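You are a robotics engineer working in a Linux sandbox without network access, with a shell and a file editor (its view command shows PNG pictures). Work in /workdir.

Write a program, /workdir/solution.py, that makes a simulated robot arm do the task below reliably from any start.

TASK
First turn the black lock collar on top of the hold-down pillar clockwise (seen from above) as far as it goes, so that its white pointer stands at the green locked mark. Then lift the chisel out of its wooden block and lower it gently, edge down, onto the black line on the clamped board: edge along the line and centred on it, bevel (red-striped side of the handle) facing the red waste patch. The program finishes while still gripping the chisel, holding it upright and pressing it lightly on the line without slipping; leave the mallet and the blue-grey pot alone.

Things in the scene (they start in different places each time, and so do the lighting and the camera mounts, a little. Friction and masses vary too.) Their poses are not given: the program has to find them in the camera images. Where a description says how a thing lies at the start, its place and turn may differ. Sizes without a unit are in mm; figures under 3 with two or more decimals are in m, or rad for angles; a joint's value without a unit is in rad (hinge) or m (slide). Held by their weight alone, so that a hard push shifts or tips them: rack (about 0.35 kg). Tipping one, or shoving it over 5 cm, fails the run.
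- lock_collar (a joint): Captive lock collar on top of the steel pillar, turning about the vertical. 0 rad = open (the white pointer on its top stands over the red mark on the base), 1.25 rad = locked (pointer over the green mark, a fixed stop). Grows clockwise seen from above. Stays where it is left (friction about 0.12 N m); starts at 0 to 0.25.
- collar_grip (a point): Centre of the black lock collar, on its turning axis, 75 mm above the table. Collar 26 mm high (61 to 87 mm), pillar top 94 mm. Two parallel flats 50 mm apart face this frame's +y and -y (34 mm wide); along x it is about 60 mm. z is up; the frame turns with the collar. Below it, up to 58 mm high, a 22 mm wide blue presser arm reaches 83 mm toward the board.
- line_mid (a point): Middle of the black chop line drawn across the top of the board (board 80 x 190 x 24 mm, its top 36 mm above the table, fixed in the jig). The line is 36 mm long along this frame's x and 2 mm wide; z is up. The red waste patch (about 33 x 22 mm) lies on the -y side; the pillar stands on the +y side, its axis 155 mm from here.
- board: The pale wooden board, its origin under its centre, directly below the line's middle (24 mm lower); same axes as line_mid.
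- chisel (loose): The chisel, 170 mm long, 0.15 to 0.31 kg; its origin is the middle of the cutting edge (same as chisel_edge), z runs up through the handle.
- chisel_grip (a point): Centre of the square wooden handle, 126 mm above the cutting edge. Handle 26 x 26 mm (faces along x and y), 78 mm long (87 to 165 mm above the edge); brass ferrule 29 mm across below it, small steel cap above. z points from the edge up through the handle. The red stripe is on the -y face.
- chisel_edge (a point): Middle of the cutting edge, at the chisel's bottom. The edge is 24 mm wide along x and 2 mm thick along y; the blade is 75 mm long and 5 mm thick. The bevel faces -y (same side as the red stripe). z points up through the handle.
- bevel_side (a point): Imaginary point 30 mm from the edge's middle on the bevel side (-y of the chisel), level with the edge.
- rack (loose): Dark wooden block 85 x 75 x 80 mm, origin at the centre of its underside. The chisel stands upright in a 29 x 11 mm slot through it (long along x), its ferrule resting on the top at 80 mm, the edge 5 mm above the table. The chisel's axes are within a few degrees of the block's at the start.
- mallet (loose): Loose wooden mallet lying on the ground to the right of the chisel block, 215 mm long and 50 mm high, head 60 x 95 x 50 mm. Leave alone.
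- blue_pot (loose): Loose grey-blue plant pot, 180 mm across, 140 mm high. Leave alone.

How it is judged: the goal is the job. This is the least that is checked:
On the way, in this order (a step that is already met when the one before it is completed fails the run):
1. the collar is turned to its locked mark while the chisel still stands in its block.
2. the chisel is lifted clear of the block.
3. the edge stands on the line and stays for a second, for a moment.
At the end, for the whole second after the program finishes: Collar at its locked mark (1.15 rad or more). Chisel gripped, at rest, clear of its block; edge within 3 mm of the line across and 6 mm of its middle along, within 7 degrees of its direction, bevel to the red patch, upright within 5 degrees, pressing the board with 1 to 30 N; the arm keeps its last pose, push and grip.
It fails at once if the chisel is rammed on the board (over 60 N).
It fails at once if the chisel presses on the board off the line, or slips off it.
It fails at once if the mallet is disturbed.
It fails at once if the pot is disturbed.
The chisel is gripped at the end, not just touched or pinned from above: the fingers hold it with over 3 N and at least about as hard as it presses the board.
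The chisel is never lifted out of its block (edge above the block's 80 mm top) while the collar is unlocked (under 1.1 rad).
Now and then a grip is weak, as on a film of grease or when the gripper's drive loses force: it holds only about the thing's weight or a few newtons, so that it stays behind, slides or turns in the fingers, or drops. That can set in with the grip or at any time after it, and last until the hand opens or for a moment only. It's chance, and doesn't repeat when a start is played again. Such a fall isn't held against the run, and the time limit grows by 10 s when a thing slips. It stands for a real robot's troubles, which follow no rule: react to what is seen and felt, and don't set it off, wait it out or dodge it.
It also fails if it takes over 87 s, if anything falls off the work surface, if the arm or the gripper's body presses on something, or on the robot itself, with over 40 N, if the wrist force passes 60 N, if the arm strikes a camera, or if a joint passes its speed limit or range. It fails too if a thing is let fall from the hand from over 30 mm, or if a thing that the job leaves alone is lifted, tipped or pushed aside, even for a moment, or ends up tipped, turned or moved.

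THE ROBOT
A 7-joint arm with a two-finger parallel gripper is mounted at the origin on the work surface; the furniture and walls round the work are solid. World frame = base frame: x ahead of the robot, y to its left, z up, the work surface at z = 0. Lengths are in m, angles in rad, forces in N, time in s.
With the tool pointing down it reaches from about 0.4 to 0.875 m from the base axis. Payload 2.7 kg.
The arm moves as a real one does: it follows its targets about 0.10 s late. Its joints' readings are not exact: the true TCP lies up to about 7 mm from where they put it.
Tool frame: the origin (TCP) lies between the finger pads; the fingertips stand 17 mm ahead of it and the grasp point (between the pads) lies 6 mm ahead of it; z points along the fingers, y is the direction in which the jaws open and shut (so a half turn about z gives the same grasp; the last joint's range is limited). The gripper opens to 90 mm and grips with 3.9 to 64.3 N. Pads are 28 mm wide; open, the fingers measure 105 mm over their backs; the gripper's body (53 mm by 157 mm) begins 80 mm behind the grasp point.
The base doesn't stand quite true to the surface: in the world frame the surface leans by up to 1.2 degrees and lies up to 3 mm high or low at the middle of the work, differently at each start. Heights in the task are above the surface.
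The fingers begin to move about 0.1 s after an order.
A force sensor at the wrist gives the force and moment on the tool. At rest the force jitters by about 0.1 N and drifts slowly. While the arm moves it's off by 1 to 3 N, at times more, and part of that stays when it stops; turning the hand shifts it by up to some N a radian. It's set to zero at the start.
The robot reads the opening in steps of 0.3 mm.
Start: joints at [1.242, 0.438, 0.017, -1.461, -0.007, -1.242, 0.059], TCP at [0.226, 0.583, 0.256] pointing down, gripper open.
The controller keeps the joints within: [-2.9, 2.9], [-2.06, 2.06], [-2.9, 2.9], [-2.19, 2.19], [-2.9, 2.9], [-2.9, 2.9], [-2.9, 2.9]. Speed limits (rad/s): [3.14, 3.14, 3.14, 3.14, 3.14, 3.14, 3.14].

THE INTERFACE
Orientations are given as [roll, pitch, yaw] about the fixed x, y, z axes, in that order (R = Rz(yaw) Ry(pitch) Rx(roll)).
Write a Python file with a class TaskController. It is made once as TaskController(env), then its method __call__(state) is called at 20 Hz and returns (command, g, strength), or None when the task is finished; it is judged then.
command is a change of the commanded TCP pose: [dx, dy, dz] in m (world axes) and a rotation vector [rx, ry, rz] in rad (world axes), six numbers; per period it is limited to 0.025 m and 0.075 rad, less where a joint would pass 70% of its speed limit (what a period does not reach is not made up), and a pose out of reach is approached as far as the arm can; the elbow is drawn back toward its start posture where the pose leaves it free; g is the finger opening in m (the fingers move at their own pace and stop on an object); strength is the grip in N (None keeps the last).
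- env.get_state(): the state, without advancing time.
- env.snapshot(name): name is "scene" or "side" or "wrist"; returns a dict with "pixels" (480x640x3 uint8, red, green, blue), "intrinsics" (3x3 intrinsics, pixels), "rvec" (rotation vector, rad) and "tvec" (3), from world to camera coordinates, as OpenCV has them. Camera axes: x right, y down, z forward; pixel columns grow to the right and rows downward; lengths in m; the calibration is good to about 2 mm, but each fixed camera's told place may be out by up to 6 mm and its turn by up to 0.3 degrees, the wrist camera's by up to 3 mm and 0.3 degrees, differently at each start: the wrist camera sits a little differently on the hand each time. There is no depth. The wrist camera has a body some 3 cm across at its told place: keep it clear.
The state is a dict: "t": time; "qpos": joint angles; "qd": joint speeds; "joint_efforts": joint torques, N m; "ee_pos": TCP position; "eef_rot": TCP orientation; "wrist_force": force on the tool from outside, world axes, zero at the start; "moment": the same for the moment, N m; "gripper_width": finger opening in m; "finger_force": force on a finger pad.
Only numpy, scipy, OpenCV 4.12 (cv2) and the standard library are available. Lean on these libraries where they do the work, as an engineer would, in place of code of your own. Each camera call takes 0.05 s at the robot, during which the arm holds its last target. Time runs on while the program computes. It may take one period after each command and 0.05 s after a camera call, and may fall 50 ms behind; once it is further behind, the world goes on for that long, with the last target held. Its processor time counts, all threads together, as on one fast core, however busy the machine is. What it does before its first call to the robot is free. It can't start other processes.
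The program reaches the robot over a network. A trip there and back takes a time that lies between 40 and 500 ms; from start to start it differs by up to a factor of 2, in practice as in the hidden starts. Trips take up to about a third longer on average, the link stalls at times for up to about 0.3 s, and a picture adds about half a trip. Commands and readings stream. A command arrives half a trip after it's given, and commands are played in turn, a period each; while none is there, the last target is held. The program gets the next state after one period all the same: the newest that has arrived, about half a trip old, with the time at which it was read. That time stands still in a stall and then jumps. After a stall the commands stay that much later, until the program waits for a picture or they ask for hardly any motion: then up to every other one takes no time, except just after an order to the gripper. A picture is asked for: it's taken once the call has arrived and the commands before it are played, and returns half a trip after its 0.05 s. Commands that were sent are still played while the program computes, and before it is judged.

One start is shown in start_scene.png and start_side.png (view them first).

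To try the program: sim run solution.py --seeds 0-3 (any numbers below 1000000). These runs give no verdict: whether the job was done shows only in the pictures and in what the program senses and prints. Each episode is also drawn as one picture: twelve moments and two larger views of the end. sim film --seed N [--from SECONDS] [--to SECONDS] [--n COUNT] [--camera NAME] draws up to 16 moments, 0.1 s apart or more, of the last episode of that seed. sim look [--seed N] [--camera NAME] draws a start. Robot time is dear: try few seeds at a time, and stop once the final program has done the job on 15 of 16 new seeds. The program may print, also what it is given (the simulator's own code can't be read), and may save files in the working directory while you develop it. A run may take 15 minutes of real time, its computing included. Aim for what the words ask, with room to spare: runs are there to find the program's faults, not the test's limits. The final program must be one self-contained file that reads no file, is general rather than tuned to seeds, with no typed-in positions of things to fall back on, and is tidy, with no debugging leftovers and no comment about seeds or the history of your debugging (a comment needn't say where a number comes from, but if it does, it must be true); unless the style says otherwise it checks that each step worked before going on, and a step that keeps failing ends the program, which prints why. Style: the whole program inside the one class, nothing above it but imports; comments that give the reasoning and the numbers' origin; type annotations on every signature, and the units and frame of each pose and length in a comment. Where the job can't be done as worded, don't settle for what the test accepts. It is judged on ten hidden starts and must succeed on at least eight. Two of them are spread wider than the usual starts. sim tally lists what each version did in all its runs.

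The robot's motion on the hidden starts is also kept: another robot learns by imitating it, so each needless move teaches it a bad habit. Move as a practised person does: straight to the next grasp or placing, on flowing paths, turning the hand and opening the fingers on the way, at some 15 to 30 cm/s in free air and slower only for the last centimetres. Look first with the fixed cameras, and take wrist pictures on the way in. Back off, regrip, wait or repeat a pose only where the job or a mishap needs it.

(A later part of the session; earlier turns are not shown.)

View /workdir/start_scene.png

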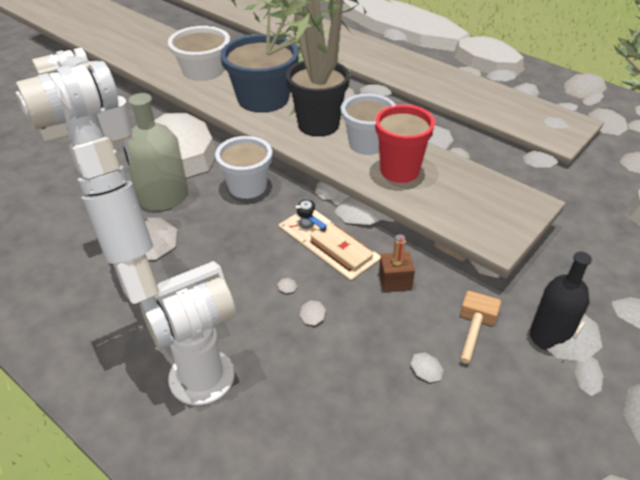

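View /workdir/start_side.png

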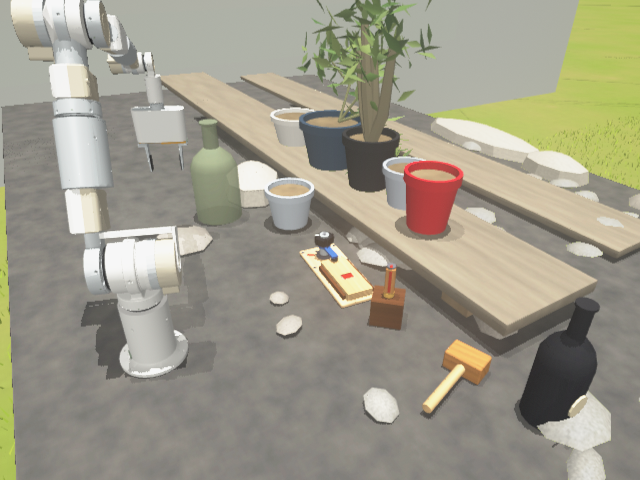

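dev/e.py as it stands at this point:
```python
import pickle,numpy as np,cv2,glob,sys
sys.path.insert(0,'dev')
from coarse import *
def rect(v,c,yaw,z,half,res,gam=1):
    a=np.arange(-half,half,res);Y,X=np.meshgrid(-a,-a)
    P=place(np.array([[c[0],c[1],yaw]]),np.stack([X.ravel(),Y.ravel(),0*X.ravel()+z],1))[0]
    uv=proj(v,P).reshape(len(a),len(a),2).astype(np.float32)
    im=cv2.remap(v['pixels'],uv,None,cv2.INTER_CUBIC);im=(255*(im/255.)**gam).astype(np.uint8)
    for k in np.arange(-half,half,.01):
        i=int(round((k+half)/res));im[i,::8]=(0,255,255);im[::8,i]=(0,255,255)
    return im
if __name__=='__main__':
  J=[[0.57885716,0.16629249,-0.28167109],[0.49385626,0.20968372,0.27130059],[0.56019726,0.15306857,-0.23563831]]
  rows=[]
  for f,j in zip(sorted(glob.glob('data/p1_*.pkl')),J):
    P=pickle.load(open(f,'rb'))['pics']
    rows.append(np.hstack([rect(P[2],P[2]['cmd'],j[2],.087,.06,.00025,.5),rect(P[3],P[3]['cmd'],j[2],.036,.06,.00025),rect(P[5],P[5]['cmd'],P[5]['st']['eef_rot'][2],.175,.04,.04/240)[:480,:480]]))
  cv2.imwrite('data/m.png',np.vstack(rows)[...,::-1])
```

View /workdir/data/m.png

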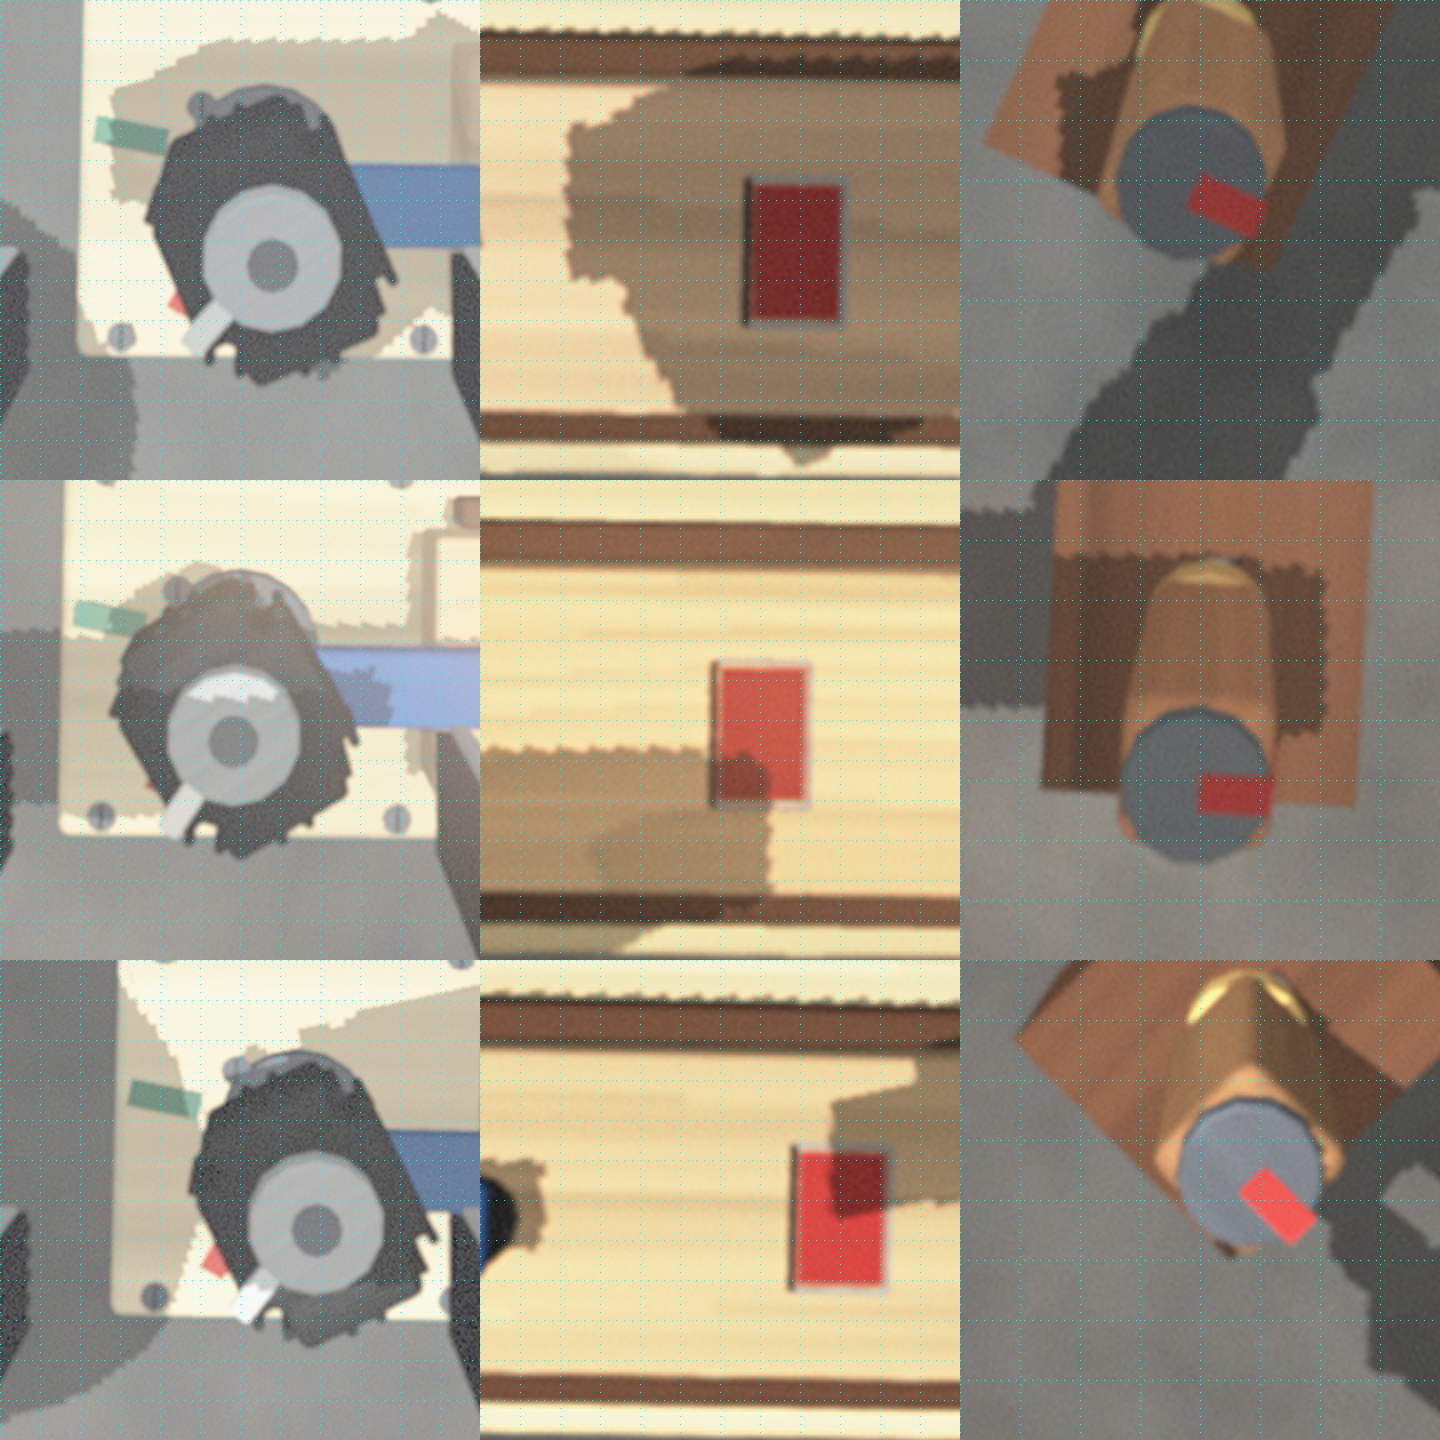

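```bash
cd /workdir; cat > dev/f.py <<'E'
import pickle,numpy as np,cv2,glob,sys
sys.path.insert(0,'dev')
from e import *
fs=sorted(glob.glob('data/p1_*.pkl'))
d=pickle.load(open(fs[1],'rb'));P=d['pics']
im=rect(P[3],[0.49385626-.015,0.20968372+.05],.2713,.012,.18,.00025)[400:1040]
rows=[im]
for k in (0,5):
  d0=pickle.load(open(sorted(glob.glob('data/start_*.pkl'))[k],'rb'));v=d0['wrist'];st=d0['state'];Rt=R.from_euler('xyz',st['eef_rot']).as_matrix()
  im=cv2.resize((255*(v['pixels'][260:410,130:490]/255)**.6).astype(np.uint8),None,fx=4,fy=4,interpolation=cv2.INTER_CUBIC)
  pts=grid([-.014,.014],[-.045,.045],[.017,.007,-.003,-.013,-.023])
  for u in proj(v,pts@Rt.T+st['ee_pos']): cv2.circle(im,tuple(((u-[130,260]+.5)*4-.5).round().astype(int)),2,(0,255,0),-1)
  rows.append(im)
cv2.imwrite('data/m.png',np.vstack(rows)[...,::-1])
np.set_printoptions(precision=4,suppress=True,linewidth=200)
for s,c in list(zip(d['log'],d['cmd']))[30:80]: print(round(s['t'],3),c[1],s['ee_pos'],s['wrist_force'])
E
python3 dev/f.py
```

View /workdir/data/m.png

```text
1.867 [0.4321 0.379  0.1958] [0.3905 0.4211 0.2124] [-2.6707 -0.2954  2.9076]
1.917 [0.4372 0.374  0.1943] [0.3985 0.413  0.2095] [-2.0882 -0.5729  0.9376]
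1.975 [0.4416 0.3696 0.1931] [0.4074 0.4041 0.2062] [-2.4872 -0.2587  0.262 ]
2.025 [0.4453 0.3659 0.192 ] [0.4145 0.397  0.2035] [-2.9293 -0.8323 -0.5687]
2.075 [0.4483 0.363  0.1911] [0.4211 0.3904 0.2011] [-1.7724 -0.4569 -0.1899]
2.125 [0.4505 0.3608 0.1905] [0.4272 0.3843 0.1989] [-3.0557  0.4629  0.0564]
2.175 [0.4519 0.3595 0.1901] [0.4328 0.3787 0.197 ] [-1.3304  0.5751 -0.2526]
2.225 [0.4523 0.359  0.19  ] [0.4377 0.3736 0.1952] [-1.1337 -0.0541 -0.287 ]
2.267 [0.4523 0.359  0.1876] [0.4412 0.3699 0.194 ] [-1.9406 -0.7026  0.5288]
2.583 [0.4523 0.359  0.1814] [0.4537 0.3566 0.1908] [-3.2161 -0.3689  0.0768]
2.633 [0.4523 0.359  0.1726] [0.4537 0.3566 0.1908] [-3.3066 -0.3929  0.0155]
2.675 [0.4523 0.359  0.1625] [0.4537 0.3566 0.1908] [-3.1483 -0.3954 -0.0831]
2.733 [0.4523 0.359  0.1524] [0.4538 0.3574 0.1907] [-3.7672 -0.9235  0.6132]
2.783 [0.4523 0.359  0.1436] [0.4543 0.3591 0.1891] [-3.0991 -0.1609  2.2894]
2.833 [0.4523 0.359  0.1374] [0.4544 0.3602 0.1843] [-2.6674 -0.3196  1.3209]
2.883 [0.4523 0.359  0.135 ] [0.454  0.3604 0.1768] [-3.7014  0.161   1.05  ]
2.925 [0.4523 0.359  0.135 ] [0.4537 0.3603 0.1692] [-3.8259 -0.6053  0.9454]
3.2 [0.4523 0.359  0.135 ] [0.4522 0.3587 0.1353] [-2.8711 -0.4322 -0.6067]
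3.25 [0.4523 0.359  0.135 ] [0.4525 0.359  0.1353] [-2.8188 -0.2794 -0.132 ]
3.283 [0.4523 0.359  0.135 ] [0.4525 0.359  0.1353] [-2.9754 -0.3696  0.1435]
3.35 [0.4523 0.359  0.135 ] [0.4525 0.3592 0.1353] [-3.2975 -0.8324  0.307 ]
3.4 [0.4523 0.359  0.135 ] [0.4524 0.3595 0.1351] [-3.0428 -0.6719  0.3593]
3.45 [0.4523 0.359  0.135 ] [0.4523 0.3599 0.1349] [-3.2521 -0.3497  0.2241]
3.492 [0.4523 0.359  0.135 ] [0.4523 0.3602 0.1347] [-3.0972 -0.4934  0.0161]
3.533 [0.4526 0.358  0.1356] [0.4523 0.36   0.1344] [-3.5424 -0.3793  0.0932]
3.808 [0.4534 0.3552 0.1372] [0.4521 0.3592 0.1338] [-3.2041 -0.4612 -0.1498]
3.867 [0.4546 0.3507 0.1397] [0.4522 0.3592 0.1344] [-3.2274 -0.3655 -0.2989]
3.917 [0.4563 0.3448 0.1431] [0.4523 0.3593 0.1348] [-3.4549 -0.1653 -0.2903]
3.967 [0.4583 0.3376 0.1472] [0.4527 0.3591 0.1354] [-3.1668 -0.2821 -0.5939]
4.008 [0.4606 0.3294 0.1519] [0.453  0.3585 0.136 ] [-3.5476  0.3289 -0.7091]
4.067 [0.4631 0.3203 0.157 ] [0.4539 0.3563 0.1375] [-3.2809  0.7107 -0.3107]
4.117 [0.4658 0.3105 0.1626] [0.4556 0.3527 0.1399] [-2.5795  0.4462  0.0004]
4.167 [0.4687 0.3002 0.1685] [0.457  0.3469 0.1432] [-3.4699  0.0643 -0.4371]
4.217 [0.4716 0.2897 0.1745] [0.4586 0.34   0.1473] [-3.0152 -0.6419 -0.2093]
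4.258 [0.4746 0.279  0.1805] [0.4601 0.3336 0.1512] [-3.0595 -1.1543 -0.195 ]
4.308 [0.4775 0.2685 0.1865] [0.4621 0.3253 0.1563] [-2.1148 -0.5622 -0.47  ]
4.35 [0.4804 0.2582 0.1924] [0.4639 0.3181 0.1609] [-2.4965 -0.7045  0.6333]
4.417 [0.4831 0.2484 0.198 ] [0.4671 0.3059 0.1685] [-2.9093 -0.2943  0.4534]
4.467 [0.4856 0.2393 0.2031] [0.47   0.2958 0.1746] [-2.9906  0.0725 -0.2716]
4.517 [0.4879 0.231  0.2078] [0.4731 0.2851 0.1807] [-2.2779 -0.0694  0.644 ]
4.558 [0.4899 0.2239 0.2119] [0.4757 0.2762 0.1858] [-2.4059 -0.7461  0.9782]
4.608 [0.4916 0.218  0.2153] [0.4786 0.2656 0.1916] [-1.9934 -0.808   0.7556]
4.65 [0.4928 0.2135 0.2178] [0.4807 0.257  0.1961] [-1.7725 -1.5187  0.6111]
4.717 [0.4936 0.2107 0.2194] [0.4834 0.2439 0.2024] [-2.4122 -1.4207  0.2217]
4.767 [0.4939 0.2097 0.22  ] [0.4849 0.2349 0.2065] [-2.6188 -1.0808  0.2453]
4.817 [0.4938 0.2092 0.2201] [0.4862 0.2267 0.2101] [-3.426  -1.1342 -0.1252]
5.1 [0.4935 0.2077 0.2202] [0.4933 0.2099 0.2204] [-3.1257 -0.2899 -0.3152]
5.15 [0.493  0.2052 0.2205] [0.4934 0.21   0.2205] [-3.1349 -0.4943  0.1535]
5.2 [0.4923 0.2018 0.2208] [0.4935 0.21   0.2206] [-3.1912 -0.3103 -0.0122]
5.25 [0.4915 0.1976 0.2213] [0.4935 0.21   0.2206] [-3.5227  0.0003 -0.2067]
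```

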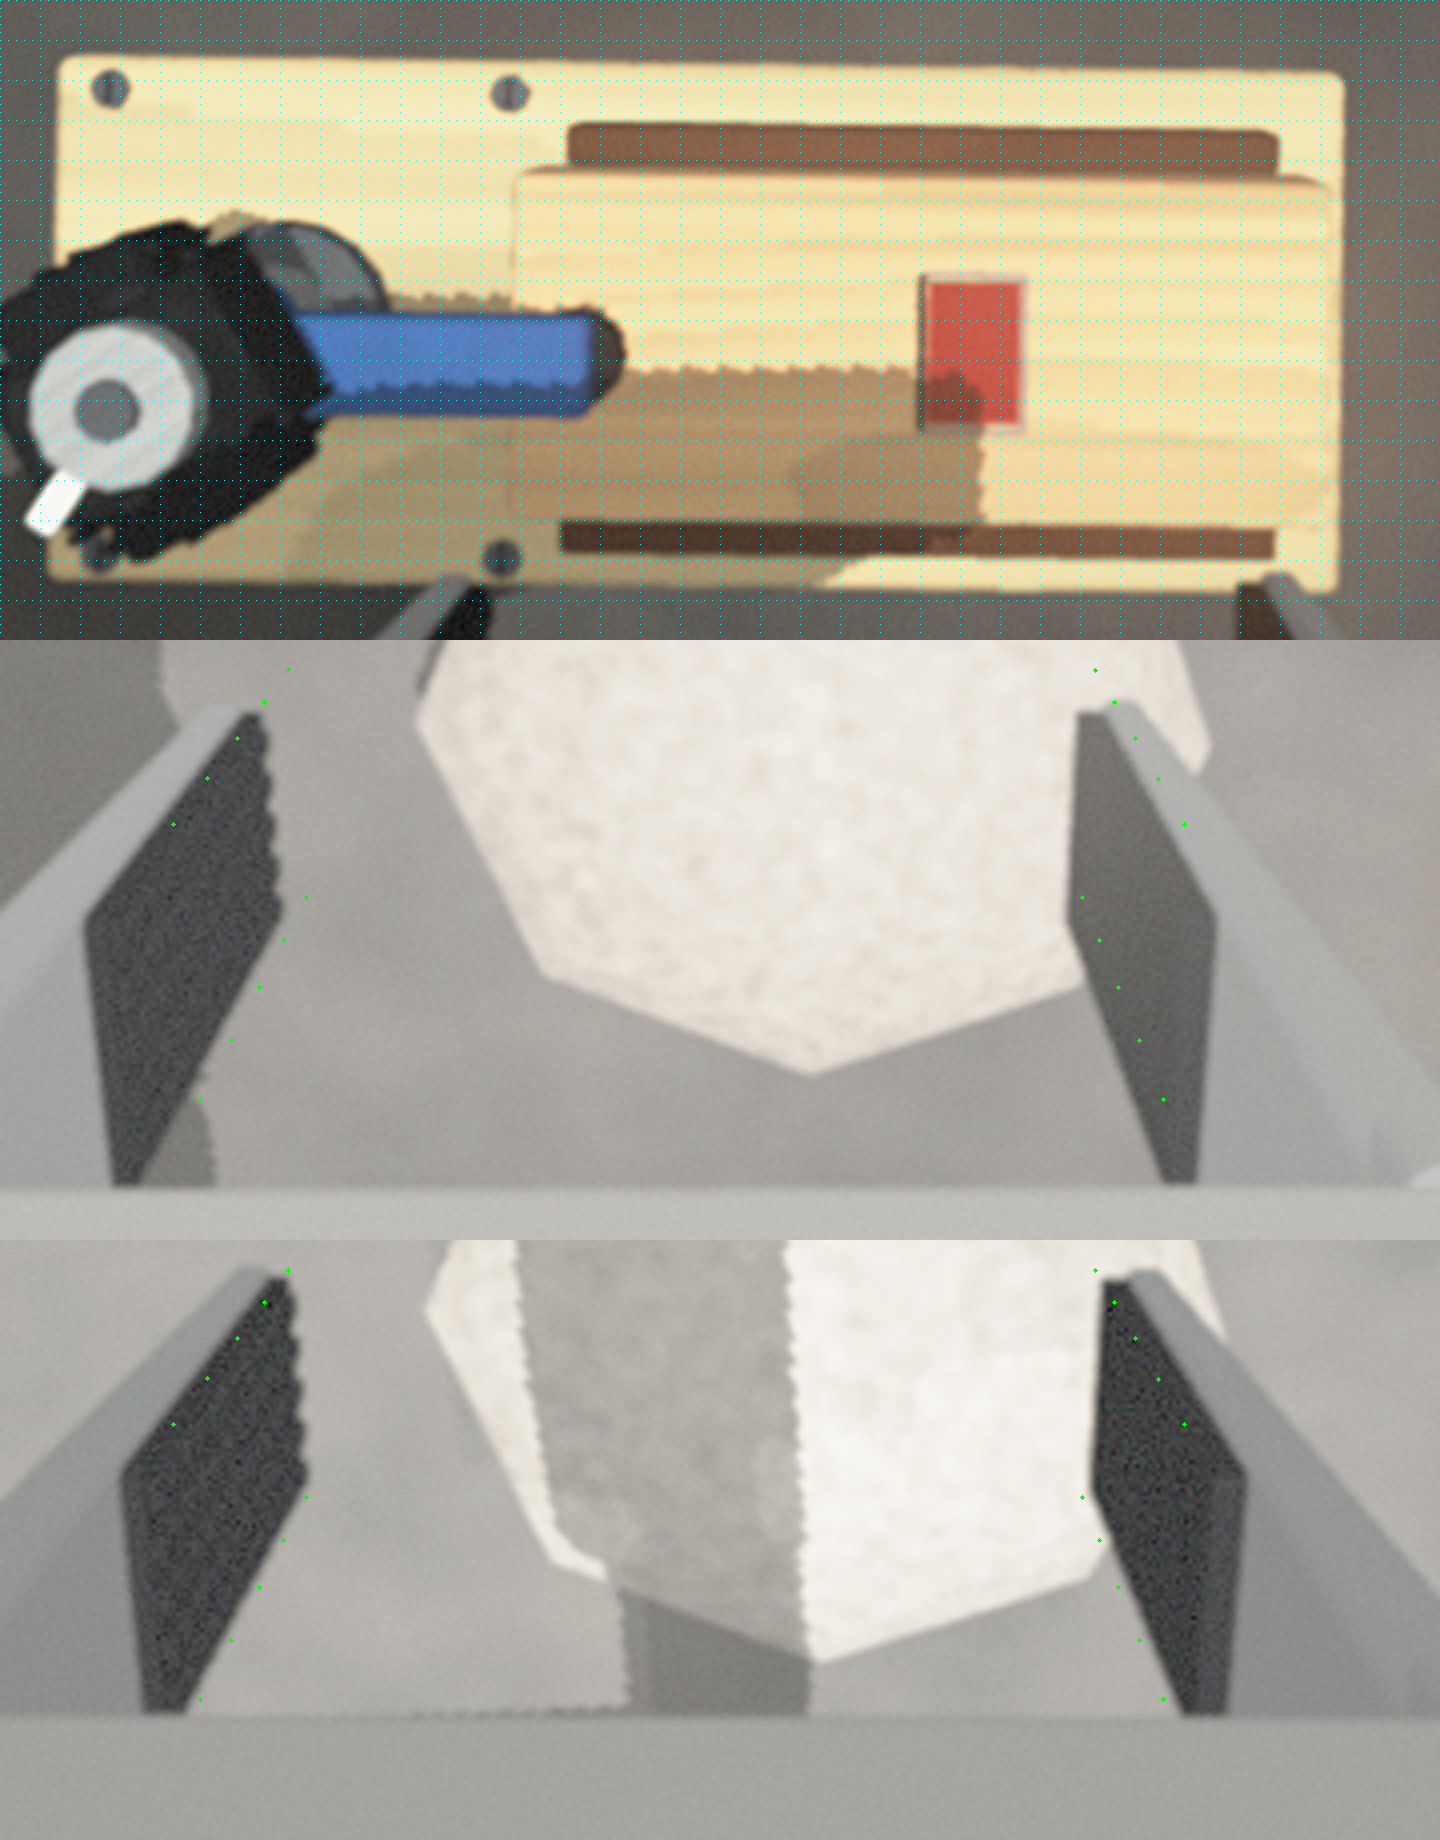

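```bash
cd /workdir; cat > dev/trk.py <<'E'
import numpy as np,cv2
from scipy.spatial.transform import Rotation as R
from scipy.optimize import least_squares
def cam(v):
    v['R']=R.from_rotvec(v['rvec']).as_matrix();v['C']=-v['R'].T@v['tvec'];v['rgb']=v['pixels'].astype(np.float32);return v
def proj(v,P):
    q=(P-v['C'])@(v['intrinsics']@v['R']).T
    return q[...,:2]/q[...,2:]
KINDS={'bright':0,'dark':1,'warm':2,'red':3,'cold':4}
def seg(a,b,n,kind):
    a,b=np.array(a,float),np.array(b,float);u=((np.arange(n)+.5)/n)[:,None]
    return np.c_[a+u*(b-a),np.tile((b-a)/np.linalg.norm(b-a),(n,1)),np.full(n,KINDS[kind])]
def circ(c,r,n,kind,a0=0,a1=2*np.pi):
    a=a0+(a1-a0)*(np.arange(n)+.5)/n
    return np.c_[c[0]+r*np.cos(a),c[1]+r*np.sin(a),0*a+c[2],-np.sin(a),np.cos(a),0*a,np.full(n,KINDS[kind])]
def find(v,P,T,kind,reach):
    uv=proj(v,P);t=proj(v,P+1e-3*T)-uv;t/=np.linalg.norm(t,axis=1,keepdims=True)
    n=np.c_[-t[:,1],t[:,0]]   # outward for outlines running anticlockwise as seen
    s=np.arange(-reach-2,reach+2.1,.5)
    pr=0
    for k in (-1,0,1):
        xy=(uv[:,None]+s[:,None]*n[:,None]+k*t[:,None]).astype(np.float32)
        pr=pr+cv2.remap(v['rgb'],xy,None,cv2.INTER_LINEAR,borderMode=cv2.BORDER_REPLICATE)/3
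    tot=pr.sum(2)+30
    warm=(pr[...,0]-pr[...,2])/tot/.05
    f=np.stack([np.log(tot)/.3,-np.log(tot)/.3,warm,(pr[...,0]-pr[...,1])/tot/.08,-warm])[kind.astype(int),np.arange(len(P))]
    step=f[:,:-8]-f[:,8:]
    g=np.linalg.norm(pr[:,5:-3]-pr[:,3:-5],axis=2)
    s=s[4:-4]
    sc=np.sqrt(g)*np.clip(step,0,1.5)*np.exp(-.5*(s/reach)**2)
    peak=np.zeros_like(g,bool);peak[:,1:-1]=(g[:,1:-1]>=g[:,:-2])&(g[:,1:-1]>g[:,2:])
    sc*=peak&(step>.6)&(g>5)
    i=np.clip(sc.argmax(1),1,len(s)-2);r=np.arange(len(P))
    a,b,c=g[r,i-1],g[r,i],g[r,i+1]
    d=s[i]+.25*(a-c)/np.minimum(a-2*b+c,-1e-6)
    ok=(sc[r,i]>0)&(uv>4).all(1)&(uv<[635,475]).all(1)
    return uv+d[:,None]*n,n,ok
def draw(v,P,hit=None,ok=None,z=3,roi=None):
    im=cv2.resize(v['pixels'],None,fx=z,fy=z,interpolation=cv2.INTER_CUBIC)
    for j,u in enumerate(proj(v,P)): cv2.circle(im,tuple(((u+.5)*z-.5).round().astype(int)),1,(0,255,0) if ok is None or ok[j] else (255,0,255),-1)
    return im if roi is None else im[roi[1]*z:roi[3]*z,roi[0]*z:roi[2]*z]
E
cat > dev/pads.py <<'E'
import pickle,glob,sys
sys.path.insert(0,'dev')
from trk import *
np.set_printoptions(precision=2,suppress=True,linewidth=200)
def pads(w,g):
    hx,zt,zb,th,dy=g;yi=w/2+dy;yo=yi+th;out=[]
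    for s in (-1,1):
        c=[(hx,s*yi,zt),(hx,s*yo,zt),(hx,s*yo,zb),(-hx*.7,s*yo,zb)]
        c2=[(-hx,s*yi,zb+.012),(-hx,s*yi,zt),(hx,s*yi,zt)]
        for cc,ns in ((c,(2,12,12)),(c2,(12,12))):
            for a,b,n in zip(cc,cc[1:],ns):
                out.append(seg(a,b,n,'dark') if s<0 else seg(b,a,n,'dark'))
    return np.vstack(out)
D=[pickle.load(open(f,'rb')) for f in sorted(glob.glob('data/start_*.pkl'))]
V=[cam(d['wrist']) for d in D];Rt=[R.from_euler('xyz',d['state']['eef_rot']).as_matrix() for d in D];p=[d['state']['ee_pos'] for d in D]
x=np.r_[.014,.017,-.028,.003,0,np.zeros(36)]
def pts(x,i):
    m=pads(.09,x[:5]);return (m[:,:3]+x[5+3*i:8+3*i])@Rt[i].T+p[i],m[:,3:6]@Rt[i].T,m[:,6]
for reach in (12,12,8,5,3,3):
    H=[find(V[i],*pts(x,i),reach) for i in range(12)]
    def res(x): return np.concatenate([((proj(V[i],pts(x,i)[0])-H[i][0])*H[i][1]).sum(1)*H[i][2] for i in range(12)]+[x[5:]/.006,[(x[0]-.014)/1e-3,x[4]/1e-5]])
    r=least_squares(res,x,loss='soft_l1',f_scale=.5,x_scale=1e-3);x=r.x
    print(reach,x[:5]*1e3,np.sqrt(np.mean(r.fun**2)),np.mean([h[2].mean() for h in H]))
print(x[5:].reshape(-1,3)*1e3, x[5:].reshape(-1,3).mean(0)*1e3)
ims=[draw(V[i],pts(x,i)[0],ok=H[i][2],z=2,roi=(130,260,490,410)) for i in range(12)]
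cv2.imwrite('data/m.png',np.vstack([np.hstack(ims[i:i+2]) for i in range(0,8,2)])[...,::-1])
E
python3 dev/pads.py
```

View /workdir/data/m.png

```text
12 [ 12.53  15.05 -31.98   2.92  -0.  ] 2.2592380184101004 0.9366666666666666
12 [ 12.53  15.12 -32.34   2.85  -0.  ] 0.4298345848639311 1.0
8 [ 12.54  15.13 -32.36   2.85  -0.  ] 0.430088334258191 1.0
5 [ 12.53  15.12 -32.33   2.86  -0.  ] 0.4285008421671938 1.0
3 [ 12.54  15.12 -32.36   2.85  -0.  ] 0.4299292420509436 1.0
3 [ 12.53  15.12 -32.34   2.86  -0.  ] 0.4284043212514725 1.0
[[-2.83 -2.2  -0.4 ]
 [-3.29  0.69 -0.76]
 [-3.94  0.82  1.07]
 [-1.73  0.73 -2.16]
 [-1.45  1.09 -0.72]
 [ 0.53  0.57  1.32]
 [-1.47 -0.13 -1.15]
 [-1.83 -0.93 -0.64]
 [-1.04 -0.11  2.34]
 [-3.72  0.28  0.41]
 [-3.38 -2.11  1.57]
 [-2.33 -1.18 -0.58]] [-2.21 -0.21  0.03]
```

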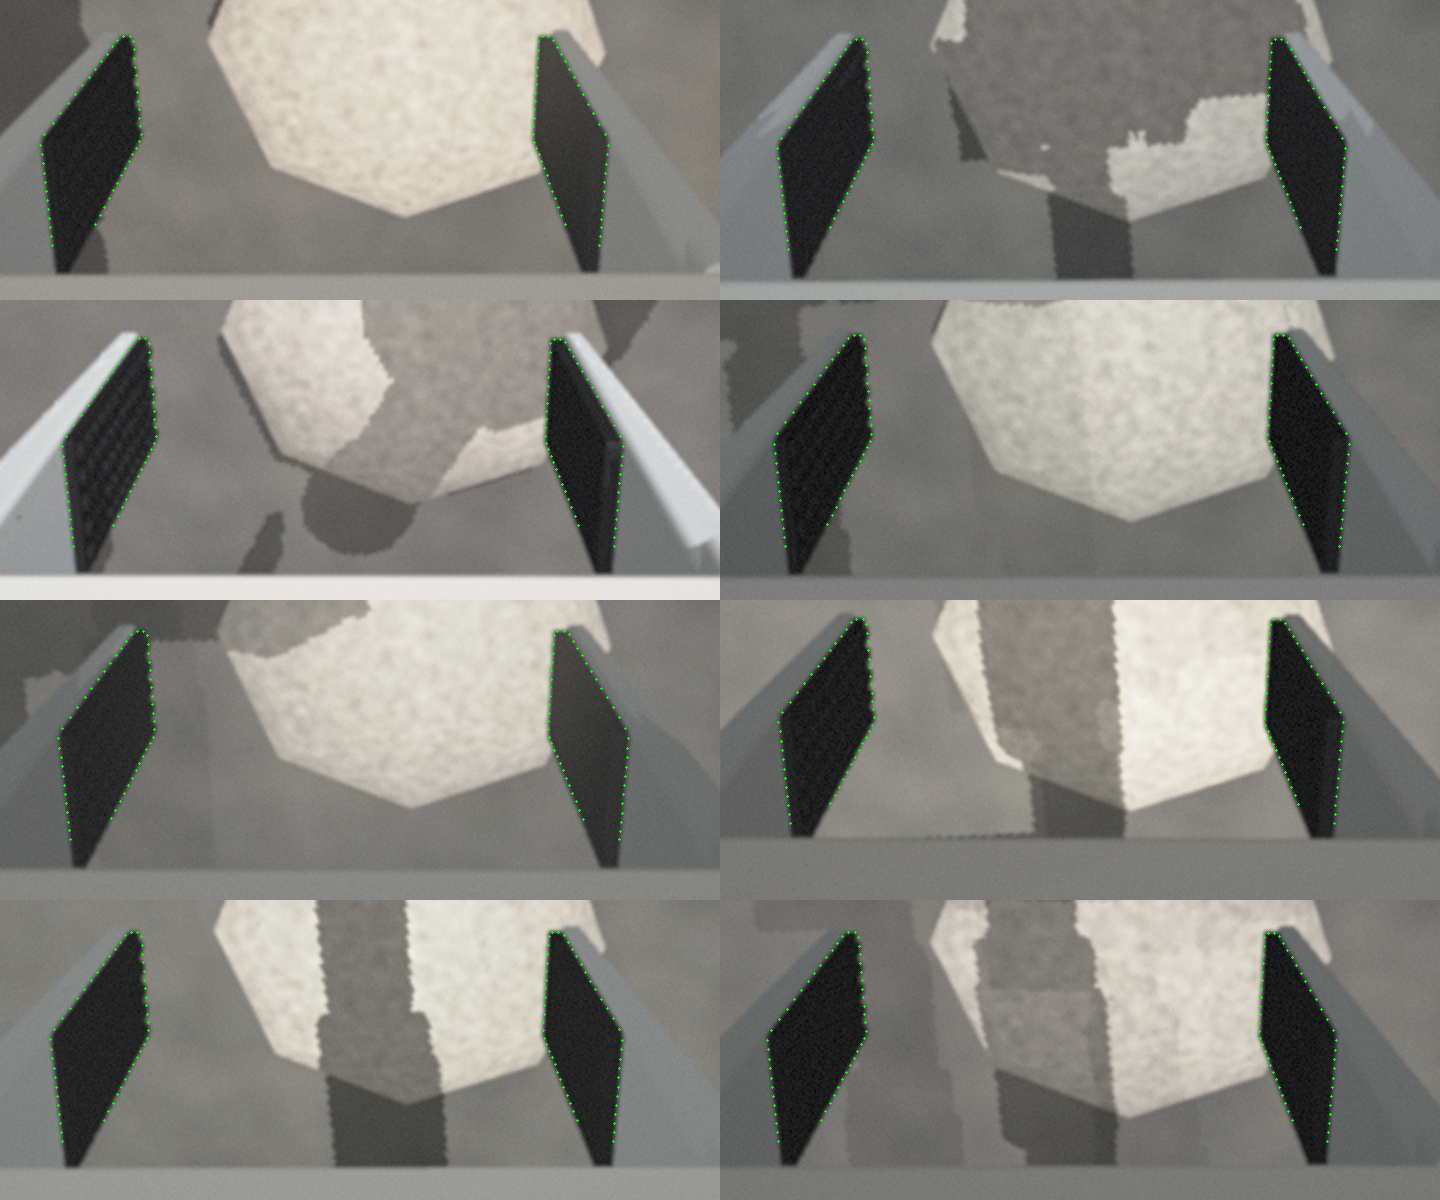

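```bash
cd /workdir; cat > dev/jig.py <<'E'
import pickle,glob,sys
sys.path.insert(0,'dev')
from trk import *
np.set_printoptions(precision=2,suppress=True,linewidth=200)
def pose(x): return R.from_rotvec([x[4],x[5],0]).as_matrix()@R.from_rotvec([0,0,x[3]]).as_matrix()
names='hx y0 y1 zp rd zd ri zi px py0 py1'.split()
def jig(g):
    hx,y0,y1,zp,rd,zd,ri,zi,px,py0,py1=g
    return np.vstack([seg((hx,-.1,zp),(hx,.2,zp),24,'warm'),seg((.055,y1,zp),(-.055,y1,zp),10,'warm'),seg((-hx,.2,zp),(-hx,-.1,zp),24,'warm'),seg((-.055,y0,zp),(.055,y0,zp),10,'warm'),
      circ((0,.155,zd),rd,24,'bright'),circ((0,.155,zi),ri,12,'dark'),
      seg((px,-.02,.036),(px,-.004,.036),5,'red'),seg((-px,-.004,.036),(-px,-.02,.036),5,'red'),seg((-.014,py0,.036),(.014,py0,.036),8,'red'),seg((.015,py1,.036),(-.015,py1,.036),10,'dark')])
g0=np.array([.065,-.105,.215,.012,.0165,.092,.0062,.094,.0165,-.023,.001])
J=[[0.57885716,0.16629249,-0.28167109],[0.49385626,0.20968372,0.27130059],[0.56019726,0.15306857,-0.23563831]]
off=np.array([[-3.29,0.69,-0.76],[0,0,0],[0,0,0]])
RC=np.array([[ 0.0005,-0.9624,-0.2717],[1,0.0003,0.0006],[-0.0005,-0.2717,0.9624]])
V=[];x=list(g0)
for f,j in zip(sorted(glob.glob('data/p1_*.pkl')),J):
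    for v in pickle.load(open(f,'rb'))['pics'][:4]: V.append(cam(v));x+=[j[0],j[1],0,j[2],0,0]
x=np.array(x);n=len(g0);x0=x.copy()
def pts(x,i):
    m=jig(x[:n]);q=x[n+6*i:n+6*i+6];Rm=pose(q);return m[:,:3]@Rm.T+q[:3],m[:,3:6]@Rm.T,m[:,6]
for it,reach in enumerate((25,15,8,5,3,3)):
    H=[find(V[i],*pts(x,i),reach) for i in range(12)]
    sg=np.r_[np.full(n,1e-6 if it<3 else 5e-3),np.tile([.02,.02,.006,.1,.02,.02],12)];sg[7]=1e-6
    def res(x): return np.concatenate([((proj(V[i],pts(x,i)[0])-H[i][0])*H[i][1]).sum(1)*H[i][2] for i in range(12)]+[(x-x0)/sg*.5])
    r=least_squares(res,x,loss='soft_l1' if it<3 else 'cauchy',f_scale=.5,x_scale=1e-3,max_nfev=20);x=r.x
    print(reach,x[:n]*1e3,np.median(abs(r.fun)),np.mean([h[2].mean() for h in H]))
for i in range(12):
    q=x[n+6*i:n+6*i+6];print(V[i]['name'],q*1e3,(pose(q)@[0,.155,.094]+q[:3])*1e3)
print(r.fun[:len(H[0][2])*12].reshape(12,-1)[[2,3,6,7]].round(1))
ims=[draw(V[i],pts(x,i)[0],ok=H[i][2],z=2,roi=(0,110,640,340)) for i in (0,2,7,9)]
cv2.imwrite('data/m.png',np.vstack(ims)[...,::-1])
E
python3 dev/jig.py
```

View /workdir/data/m.png

```text
25 [  65.  -105.   215.    12.    16.5   92.     6.2   94.    16.5  -23.     1. ] 0.4404916417876672 0.8055555555555555
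15 [  65.  -105.   215.    12.    16.5   92.     6.2   94.    16.5  -23.     1. ] 0.31851247164146024 0.7960858585858586
8 [  65.  -105.   215.    12.    16.5   92.     6.2   94.    16.5  -23.     1. ] 0.2918351972712085 0.7941919191919191
5 [  65.43 -107.37  215.21    9.11   15.85   92.49    5.93   94.     16.41  -24.67   -0.8 ] 0.12238652374368084 0.7847222222222222
3 [  65.42 -107.41  215.19    9.08   15.83   92.5     5.93   94.     16.4   -24.66   -0.78] 0.09426131369158097 0.7632575757575757
3 [  65.46 -107.53  215.22    9.06   15.84   92.46    5.94   94.     16.42  -24.75   -0.87] 0.09517571736510105 0.763888888888889
c19 [ 575.36  161.79    6.46 -300.71   21.76   -6.13] [620.68 307.76 103.93]
c135 [ 575.43  161.44    7.06 -300.72   21.1    -6.31] [620.74 307.47 104.45]
c135b [ 575.48  161.31    7.27 -300.94   20.02   -7.18] [620.74 307.42 104.54]
l [ 576.73  162.8     6.92 -300.55   17.34   -7.05] [621.94 309.2  103.8 ]
c19 [488.99 210.87   0.93 257.51   6.13  11.34] [450.59 360.18  96.29]
c135 [489.21 210.82   1.59 257.63   6.6   10.64] [450.73 360.08  96.99]
c135b [489.25 210.73   1.82 257.62   6.25  11.4 ] [450.84 360.02  97.19]
l [489.68 212.62   1.34 257.91   3.43   9.57] [451.05 362.17  96.23]
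c19 [ 551.99  140.13  -12.18 -261.14   32.43  -57.13] [586.44 286.71  88.75]
c135 [ 555.22  142.27    0.54 -246.31 -120.17 -125.88] [582.07 303.03  79.88]
c135b [ 557.51  162.99   -6.45 -261.29   69.27  -14.99] [596.07 305.85  98.28]
l [ 553.16  138.88    2.45 -259.41   14.18  -10.66] [591.9  287.35  98.98]
[[-0.  -0.   0.   0.  -0.1 -0.  -0.3 -0.1 -0.3 -0.  -0.2 -0.2 -0.2 -0.   0.4  0.   0.1 -0.1  0.   0.  -0.3  0.   0.6  0.1  0.   0.1  0.2 -0.   0.2 -0.2  0.  -0.3 -0.2  0.3  0.  -0.   0.1  0.   0.
   0.   0.2  0.1 -0.1 -0.   0.   0.   0.1  0.   0.5 -0.4 -0.3 -0.3 -0.2 -0.1 -0.   0.  -0.   0.   0.  -0.   0.   0.  -0.   0.  -0.   0.   0.   0.   0.   0.  -0.  -2.2 -1.9 -0.9 -0.2  0.2 -0.  -0.
   0.1  0.2  0.3 -0.1  0.6 -0.2  0.2 -0.1 -0.4 -1.  -1.5 -0.   0.  -0.  -0.   0.2  0.5  0.3  0.  -0.5 -0.5 -0.1  0.3  0.2  0.1  0.3  0.2 -0.4 -0.1 -0.1 -0.  -0.3 -0.3 -0.1 -0.2 -0.2  0.1  0.2 -0.3
   0.   0.  -0.1  0.   0.1 -0.2 -0.2 -0.1 -0.  -0.   0.   0.   0.1 -0.  -0.1]
 [ 0.   0.   0.2  0.1 -0.1  0.2  0.1 -0.1 -0.   0.   0.   0.   0.3  0.1 -0.  -0.  -0.3 -0.1  0.1  0.3 -0.   0.1  0.4 -0.2 -0.  -0.2 -0.1 -0.   0.  -0.  -0.   0.   0.   0.  -0.1  0.1  0.3  0.3 -0.1
  -0.2  0.   0.   0.3 -0.3  0.  -0.   0.1  0.1  0.3 -0.4 -0.2 -0.1 -0.   0.1  0.1 -0.3  0.7  0.  -0.3  0.1  0.1 -0.1  0.1  0.1 -0.2 -0.1  0.2 -0.3 -0.1 -0.2  0.2 -0.   0.2  0.1 -0.   0.1 -0.2 -0.
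   0.1  0.   0.1 -0.   0.1 -0.3  0.8  0.5  0.3  0.5 -0.1  0.6  0.1  0.3 -0.8  0.2 -0.  -0.2 -0.1 -0.2  0.3 -0.1 -0.6 -0.7 -0.4 -0.2 -0.3  0.3 -0.1 -0.1  0.   0.3 -0.3  0.4  0.4 -0.   0.1  0.4 -0.2
  -0.1 -0.   0.   0.3 -0.3 -0.1 -0.   0.   0.   0.2  0.3  0.3  0.2 -0.1 -0.2]
 [-0.  -0.  -0.  -0.1 -0.3  0.2 -0.3 -0.1  0.1  0.3 -0.2  0.   0.1  0.3 -0.2 -0.   0.3 -0.1 -0.2  0.  -0.  -0.2 -0.1  0.1  0.4  0.4  0.1  0.2  0.2 -0.4 -0.4 -0.  -0.3 -0.4 -0.1 -0.1 -0.   0.   0.
  -0.3  0.2 -0.2 -0.  -0.  -0.   0.   0.3 -0.3  0.2 -0.2 -0.   0.   0.1  0.1  0.2 -0.3 -0.1 -0.   0.   0.   0.   0.  -0.   0.  -0.   0.   0.   0.   0.5  0.3  0.5 -1.1 -0.7  0.1  0.   0.4 -0.2 -0.
   0.3  0.2  0.1  0.2  0.5 -0.1  0.5 -0.3 -0.2 -1.  -1.8  0.8  0.1  0.6 -0.4  0.   0.1  0.  -0.1 -0.1 -0.2  0.1  0.1  0.3  0.3 -0.4  0.   0.1  0.1  0.2  0.2  0.   0.1  0.1  0.2  0.1 -0.1 -0.1 -0.
  -0.2 -0.   0.  -0.2  0.  -0.   0.1 -0.  -0.1 -0.1 -0.2 -0.1 -0.1 -0.3  0.1]
 [ 0.1 -0.1 -0.1  0.1  0.3 -0.1 -0.2  0.1  0.2  0.1 -0.1 -0.1  0.1  0.3 -0.  -0.2  0.   0.2 -0.2 -0.1 -0.1  0.1  0.3  0.1  0.1  0.2 -0.3 -0.1 -0.   0.   0.   0.  -0.   0.  -0.   0.  -0.  -0.3 -0.3
  -0.2  1.1 -0.   0.4  0.4  0.4 -0.3  0.1  0.2  0.1  0.3 -0.2  0.1 -0.2  0.1  0.1  0.3  0.   0.   0.   0.   0.  -0.   0.1  0.1 -0.  -0.1 -0.2 -0.2 -0.4 -0.5  0.3 -0.2  0.1  0.   0.   0.1 -0.3 -0.
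  -0.   0.3  0.3 -0.1  0.1 -0.4  0.3  0.3  0.   0.3 -0.   0.2 -0.1  0.1 -0.   0.  -0.2 -0.3 -0.2 -0.3 -0.1 -0.1 -0.6 -0.5 -0.2 -0.3 -0.   0.1  0.1  0.   0.1 -0.   0.   0.  -0.1  0.1  0.3 -0.1 -0.2
  -0.1 -0.   0.  -0.   0.3 -0.  -0.   0.1  0.1  0.1  0.   0.   0.  -0.   0.1]]
```

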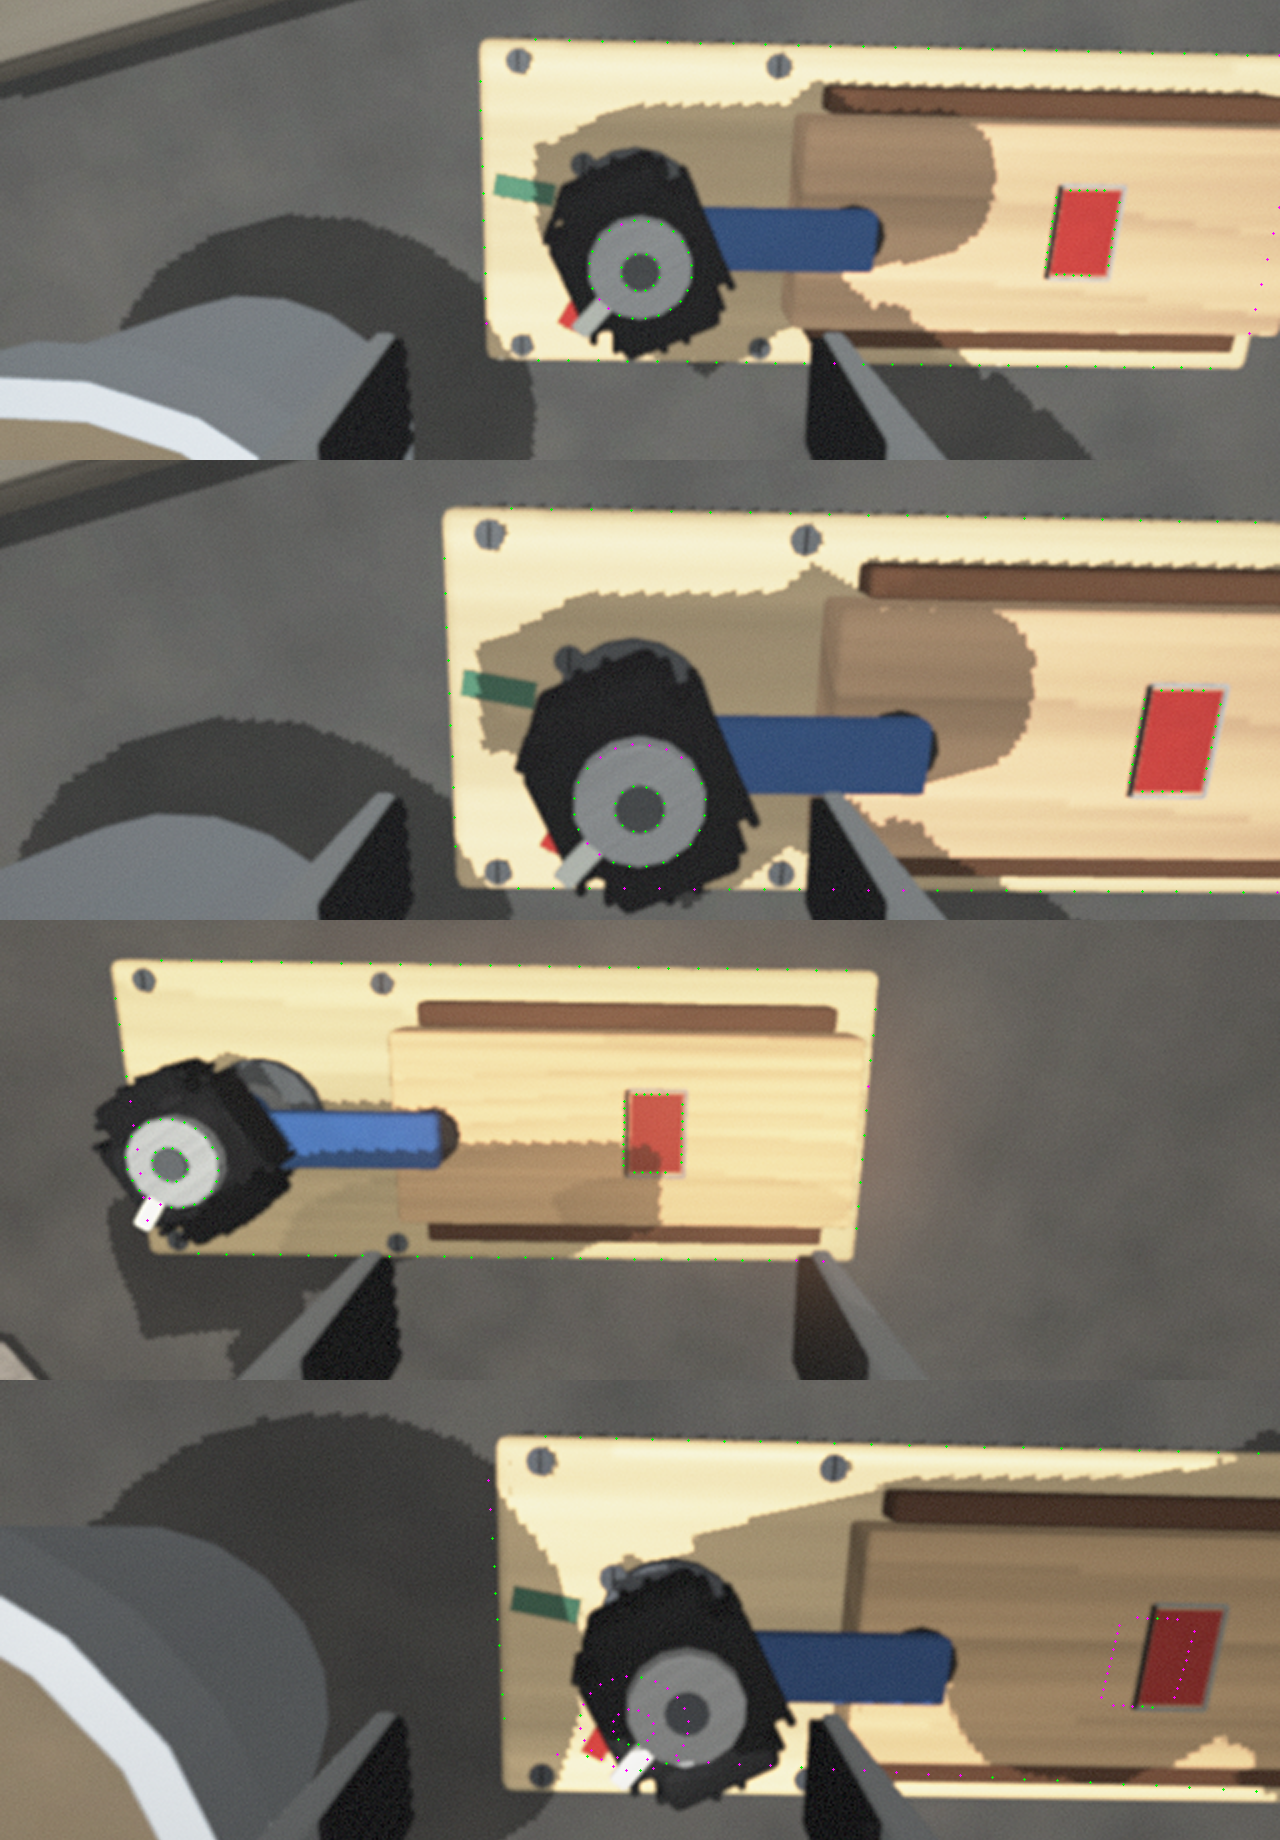

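```bash
cd /workdir; sed -i 's/\[0.56019726,0.15306857,-0.23563831\]\]/[0.553,0.139,-0.259]]/; s/sg\[7\]=1e-6/sg[7]=sg[10]=1e-6/; s/-.023,.001\])/-.023,.0011])/; s/circ((0,.155,zd),rd,24,.bright.)/circ((0,.155,zd),rd,24,"bright",1.6,4.6)/; s/^print(r.fun.*//' dev/jig.py
cat >> dev/jig.py <<'E'
for i in (0,1,2,4,5,6,8,9,10):
    q=x[n+6*i:n+6*i+6];Rm=pose(q);v=V[i]
    a=np.radians(np.arange(40,200,.5))
    def ring(r,z): return cv2.remap(v['rgb'],proj(v,np.stack([r[:,None]*np.cos(a),.155+r[:,None]*np.sin(a),z+0*r[:,None]*a],-1)@Rm.T+q[:3]).astype(np.float32),None,1)
    s=ring(np.arange(.04,.06,.001),.012);gr=((s[...,1]-s[...,0])>15).sum(0);rd=((s[...,0]-s[...,1])>60).sum(0)
    s=ring(np.arange(.019,.0225,.001),.09).sum(2).min(0);w=s>(s.max()+np.median(s))/2
    print(np.degrees([gr@a/gr.sum(),rd@a/max(rd.sum(),1),a[w].mean()]),w.sum()/2,s.max(),np.median(s))
E
python3 dev/jig.py
```

```text
25 [  65.  -105.   215.    12.    16.5   92.     6.2   94.    16.5  -23.     1.1] 0.48610684785510966 0.8724747474747475
15 [  65.  -105.   215.    12.    16.5   92.     6.2   94.    16.5  -23.     1.1] 0.3905277851958769 0.8705808080808081
8 [  65.  -105.   215.    12.    16.5   92.     6.2   94.    16.5  -23.     1.1] 0.3607139161301951 0.8636363636363636
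5 [  64.76 -104.73  214.77    8.87   15.6    92.21    5.82   94.     16.19  -22.48    1.1 ] 0.10856738393248958 0.8617424242424242
3 [  64.76 -104.72  214.79    8.91   15.6    92.23    5.83   94.     16.19  -22.48    1.1 ] 0.09321517244432358 0.8573232323232323
3 [  64.76 -104.73  214.78    8.89   15.6    92.22    5.83   94.     16.18  -22.49    1.1 ] 0.09306690665801341 0.8579545454545454
c19 [ 576.11  161.42   10.15 -300.06   20.01   -3.98] [621.55 307.58 107.27]
c135 [ 576.18  161.1    10.23 -300.23   20.24   -2.84] [621.75 307.23 107.33]
c135b [ 576.24  160.97   10.29 -300.4    19.14   -3.65] [621.75 307.2  107.28]
l [ 576.93  160.85   10.55 -301.07   21.4    -4.92] [622.42 306.83 107.92]
c19 [489.89 210.9    4.77 257.97   3.75  14.01] [451.67 360.42  99.88]
c135 [490.07 210.84   4.83 257.71   4.49  13.95] [451.89 360.29 100.04]
c135b [490.12 210.77   4.93 257.83   4.1   14.7 ] [451.99 360.26 100.11]
l [490.94 210.97   4.99 257.44   5.76  12.42] [452.65 360.31 100.33]
c19 [ 552.36  138.19    6.75 -258.7    16.08   -6.27] [591.41 286.5  103.4 ]
c135 [ 552.35  138.15    6.24 -258.85   16.23   -5.9 ] [591.46 286.44 102.89]
c135b [ 552.45  138.08    6.81 -258.49   15.83   -5.34] [591.56 286.42 103.38]
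l [ 553.49  137.06    6.2  -260.11   18.     -6.52] [592.73 285.12 103.14]
[ 79.75 149.59 138.25] 17.0 532.1914 105.45117
[ 79.67 150.26 137.75] 17.0 530.1172 103.51465
[ 79.75 149.51 137.75] 17.0 525.25 104.13086
[ 79.95 150.16 146.  ] 16.5 557.3125 136.82715
[ 79.96 148.75 145.5 ] 16.5 554.97266 109.28076
[ 79.88   0.   145.5 ] 16.5 554.89453 106.981445
[ 79.69 150.78 141.  ] 17.5 735.0879 133.70508
[ 79.71 150.69 140.75] 17.0 732.9219 126.42822
[ 79.66 150.63 141.  ] 17.5 577.3711 91.67383
```

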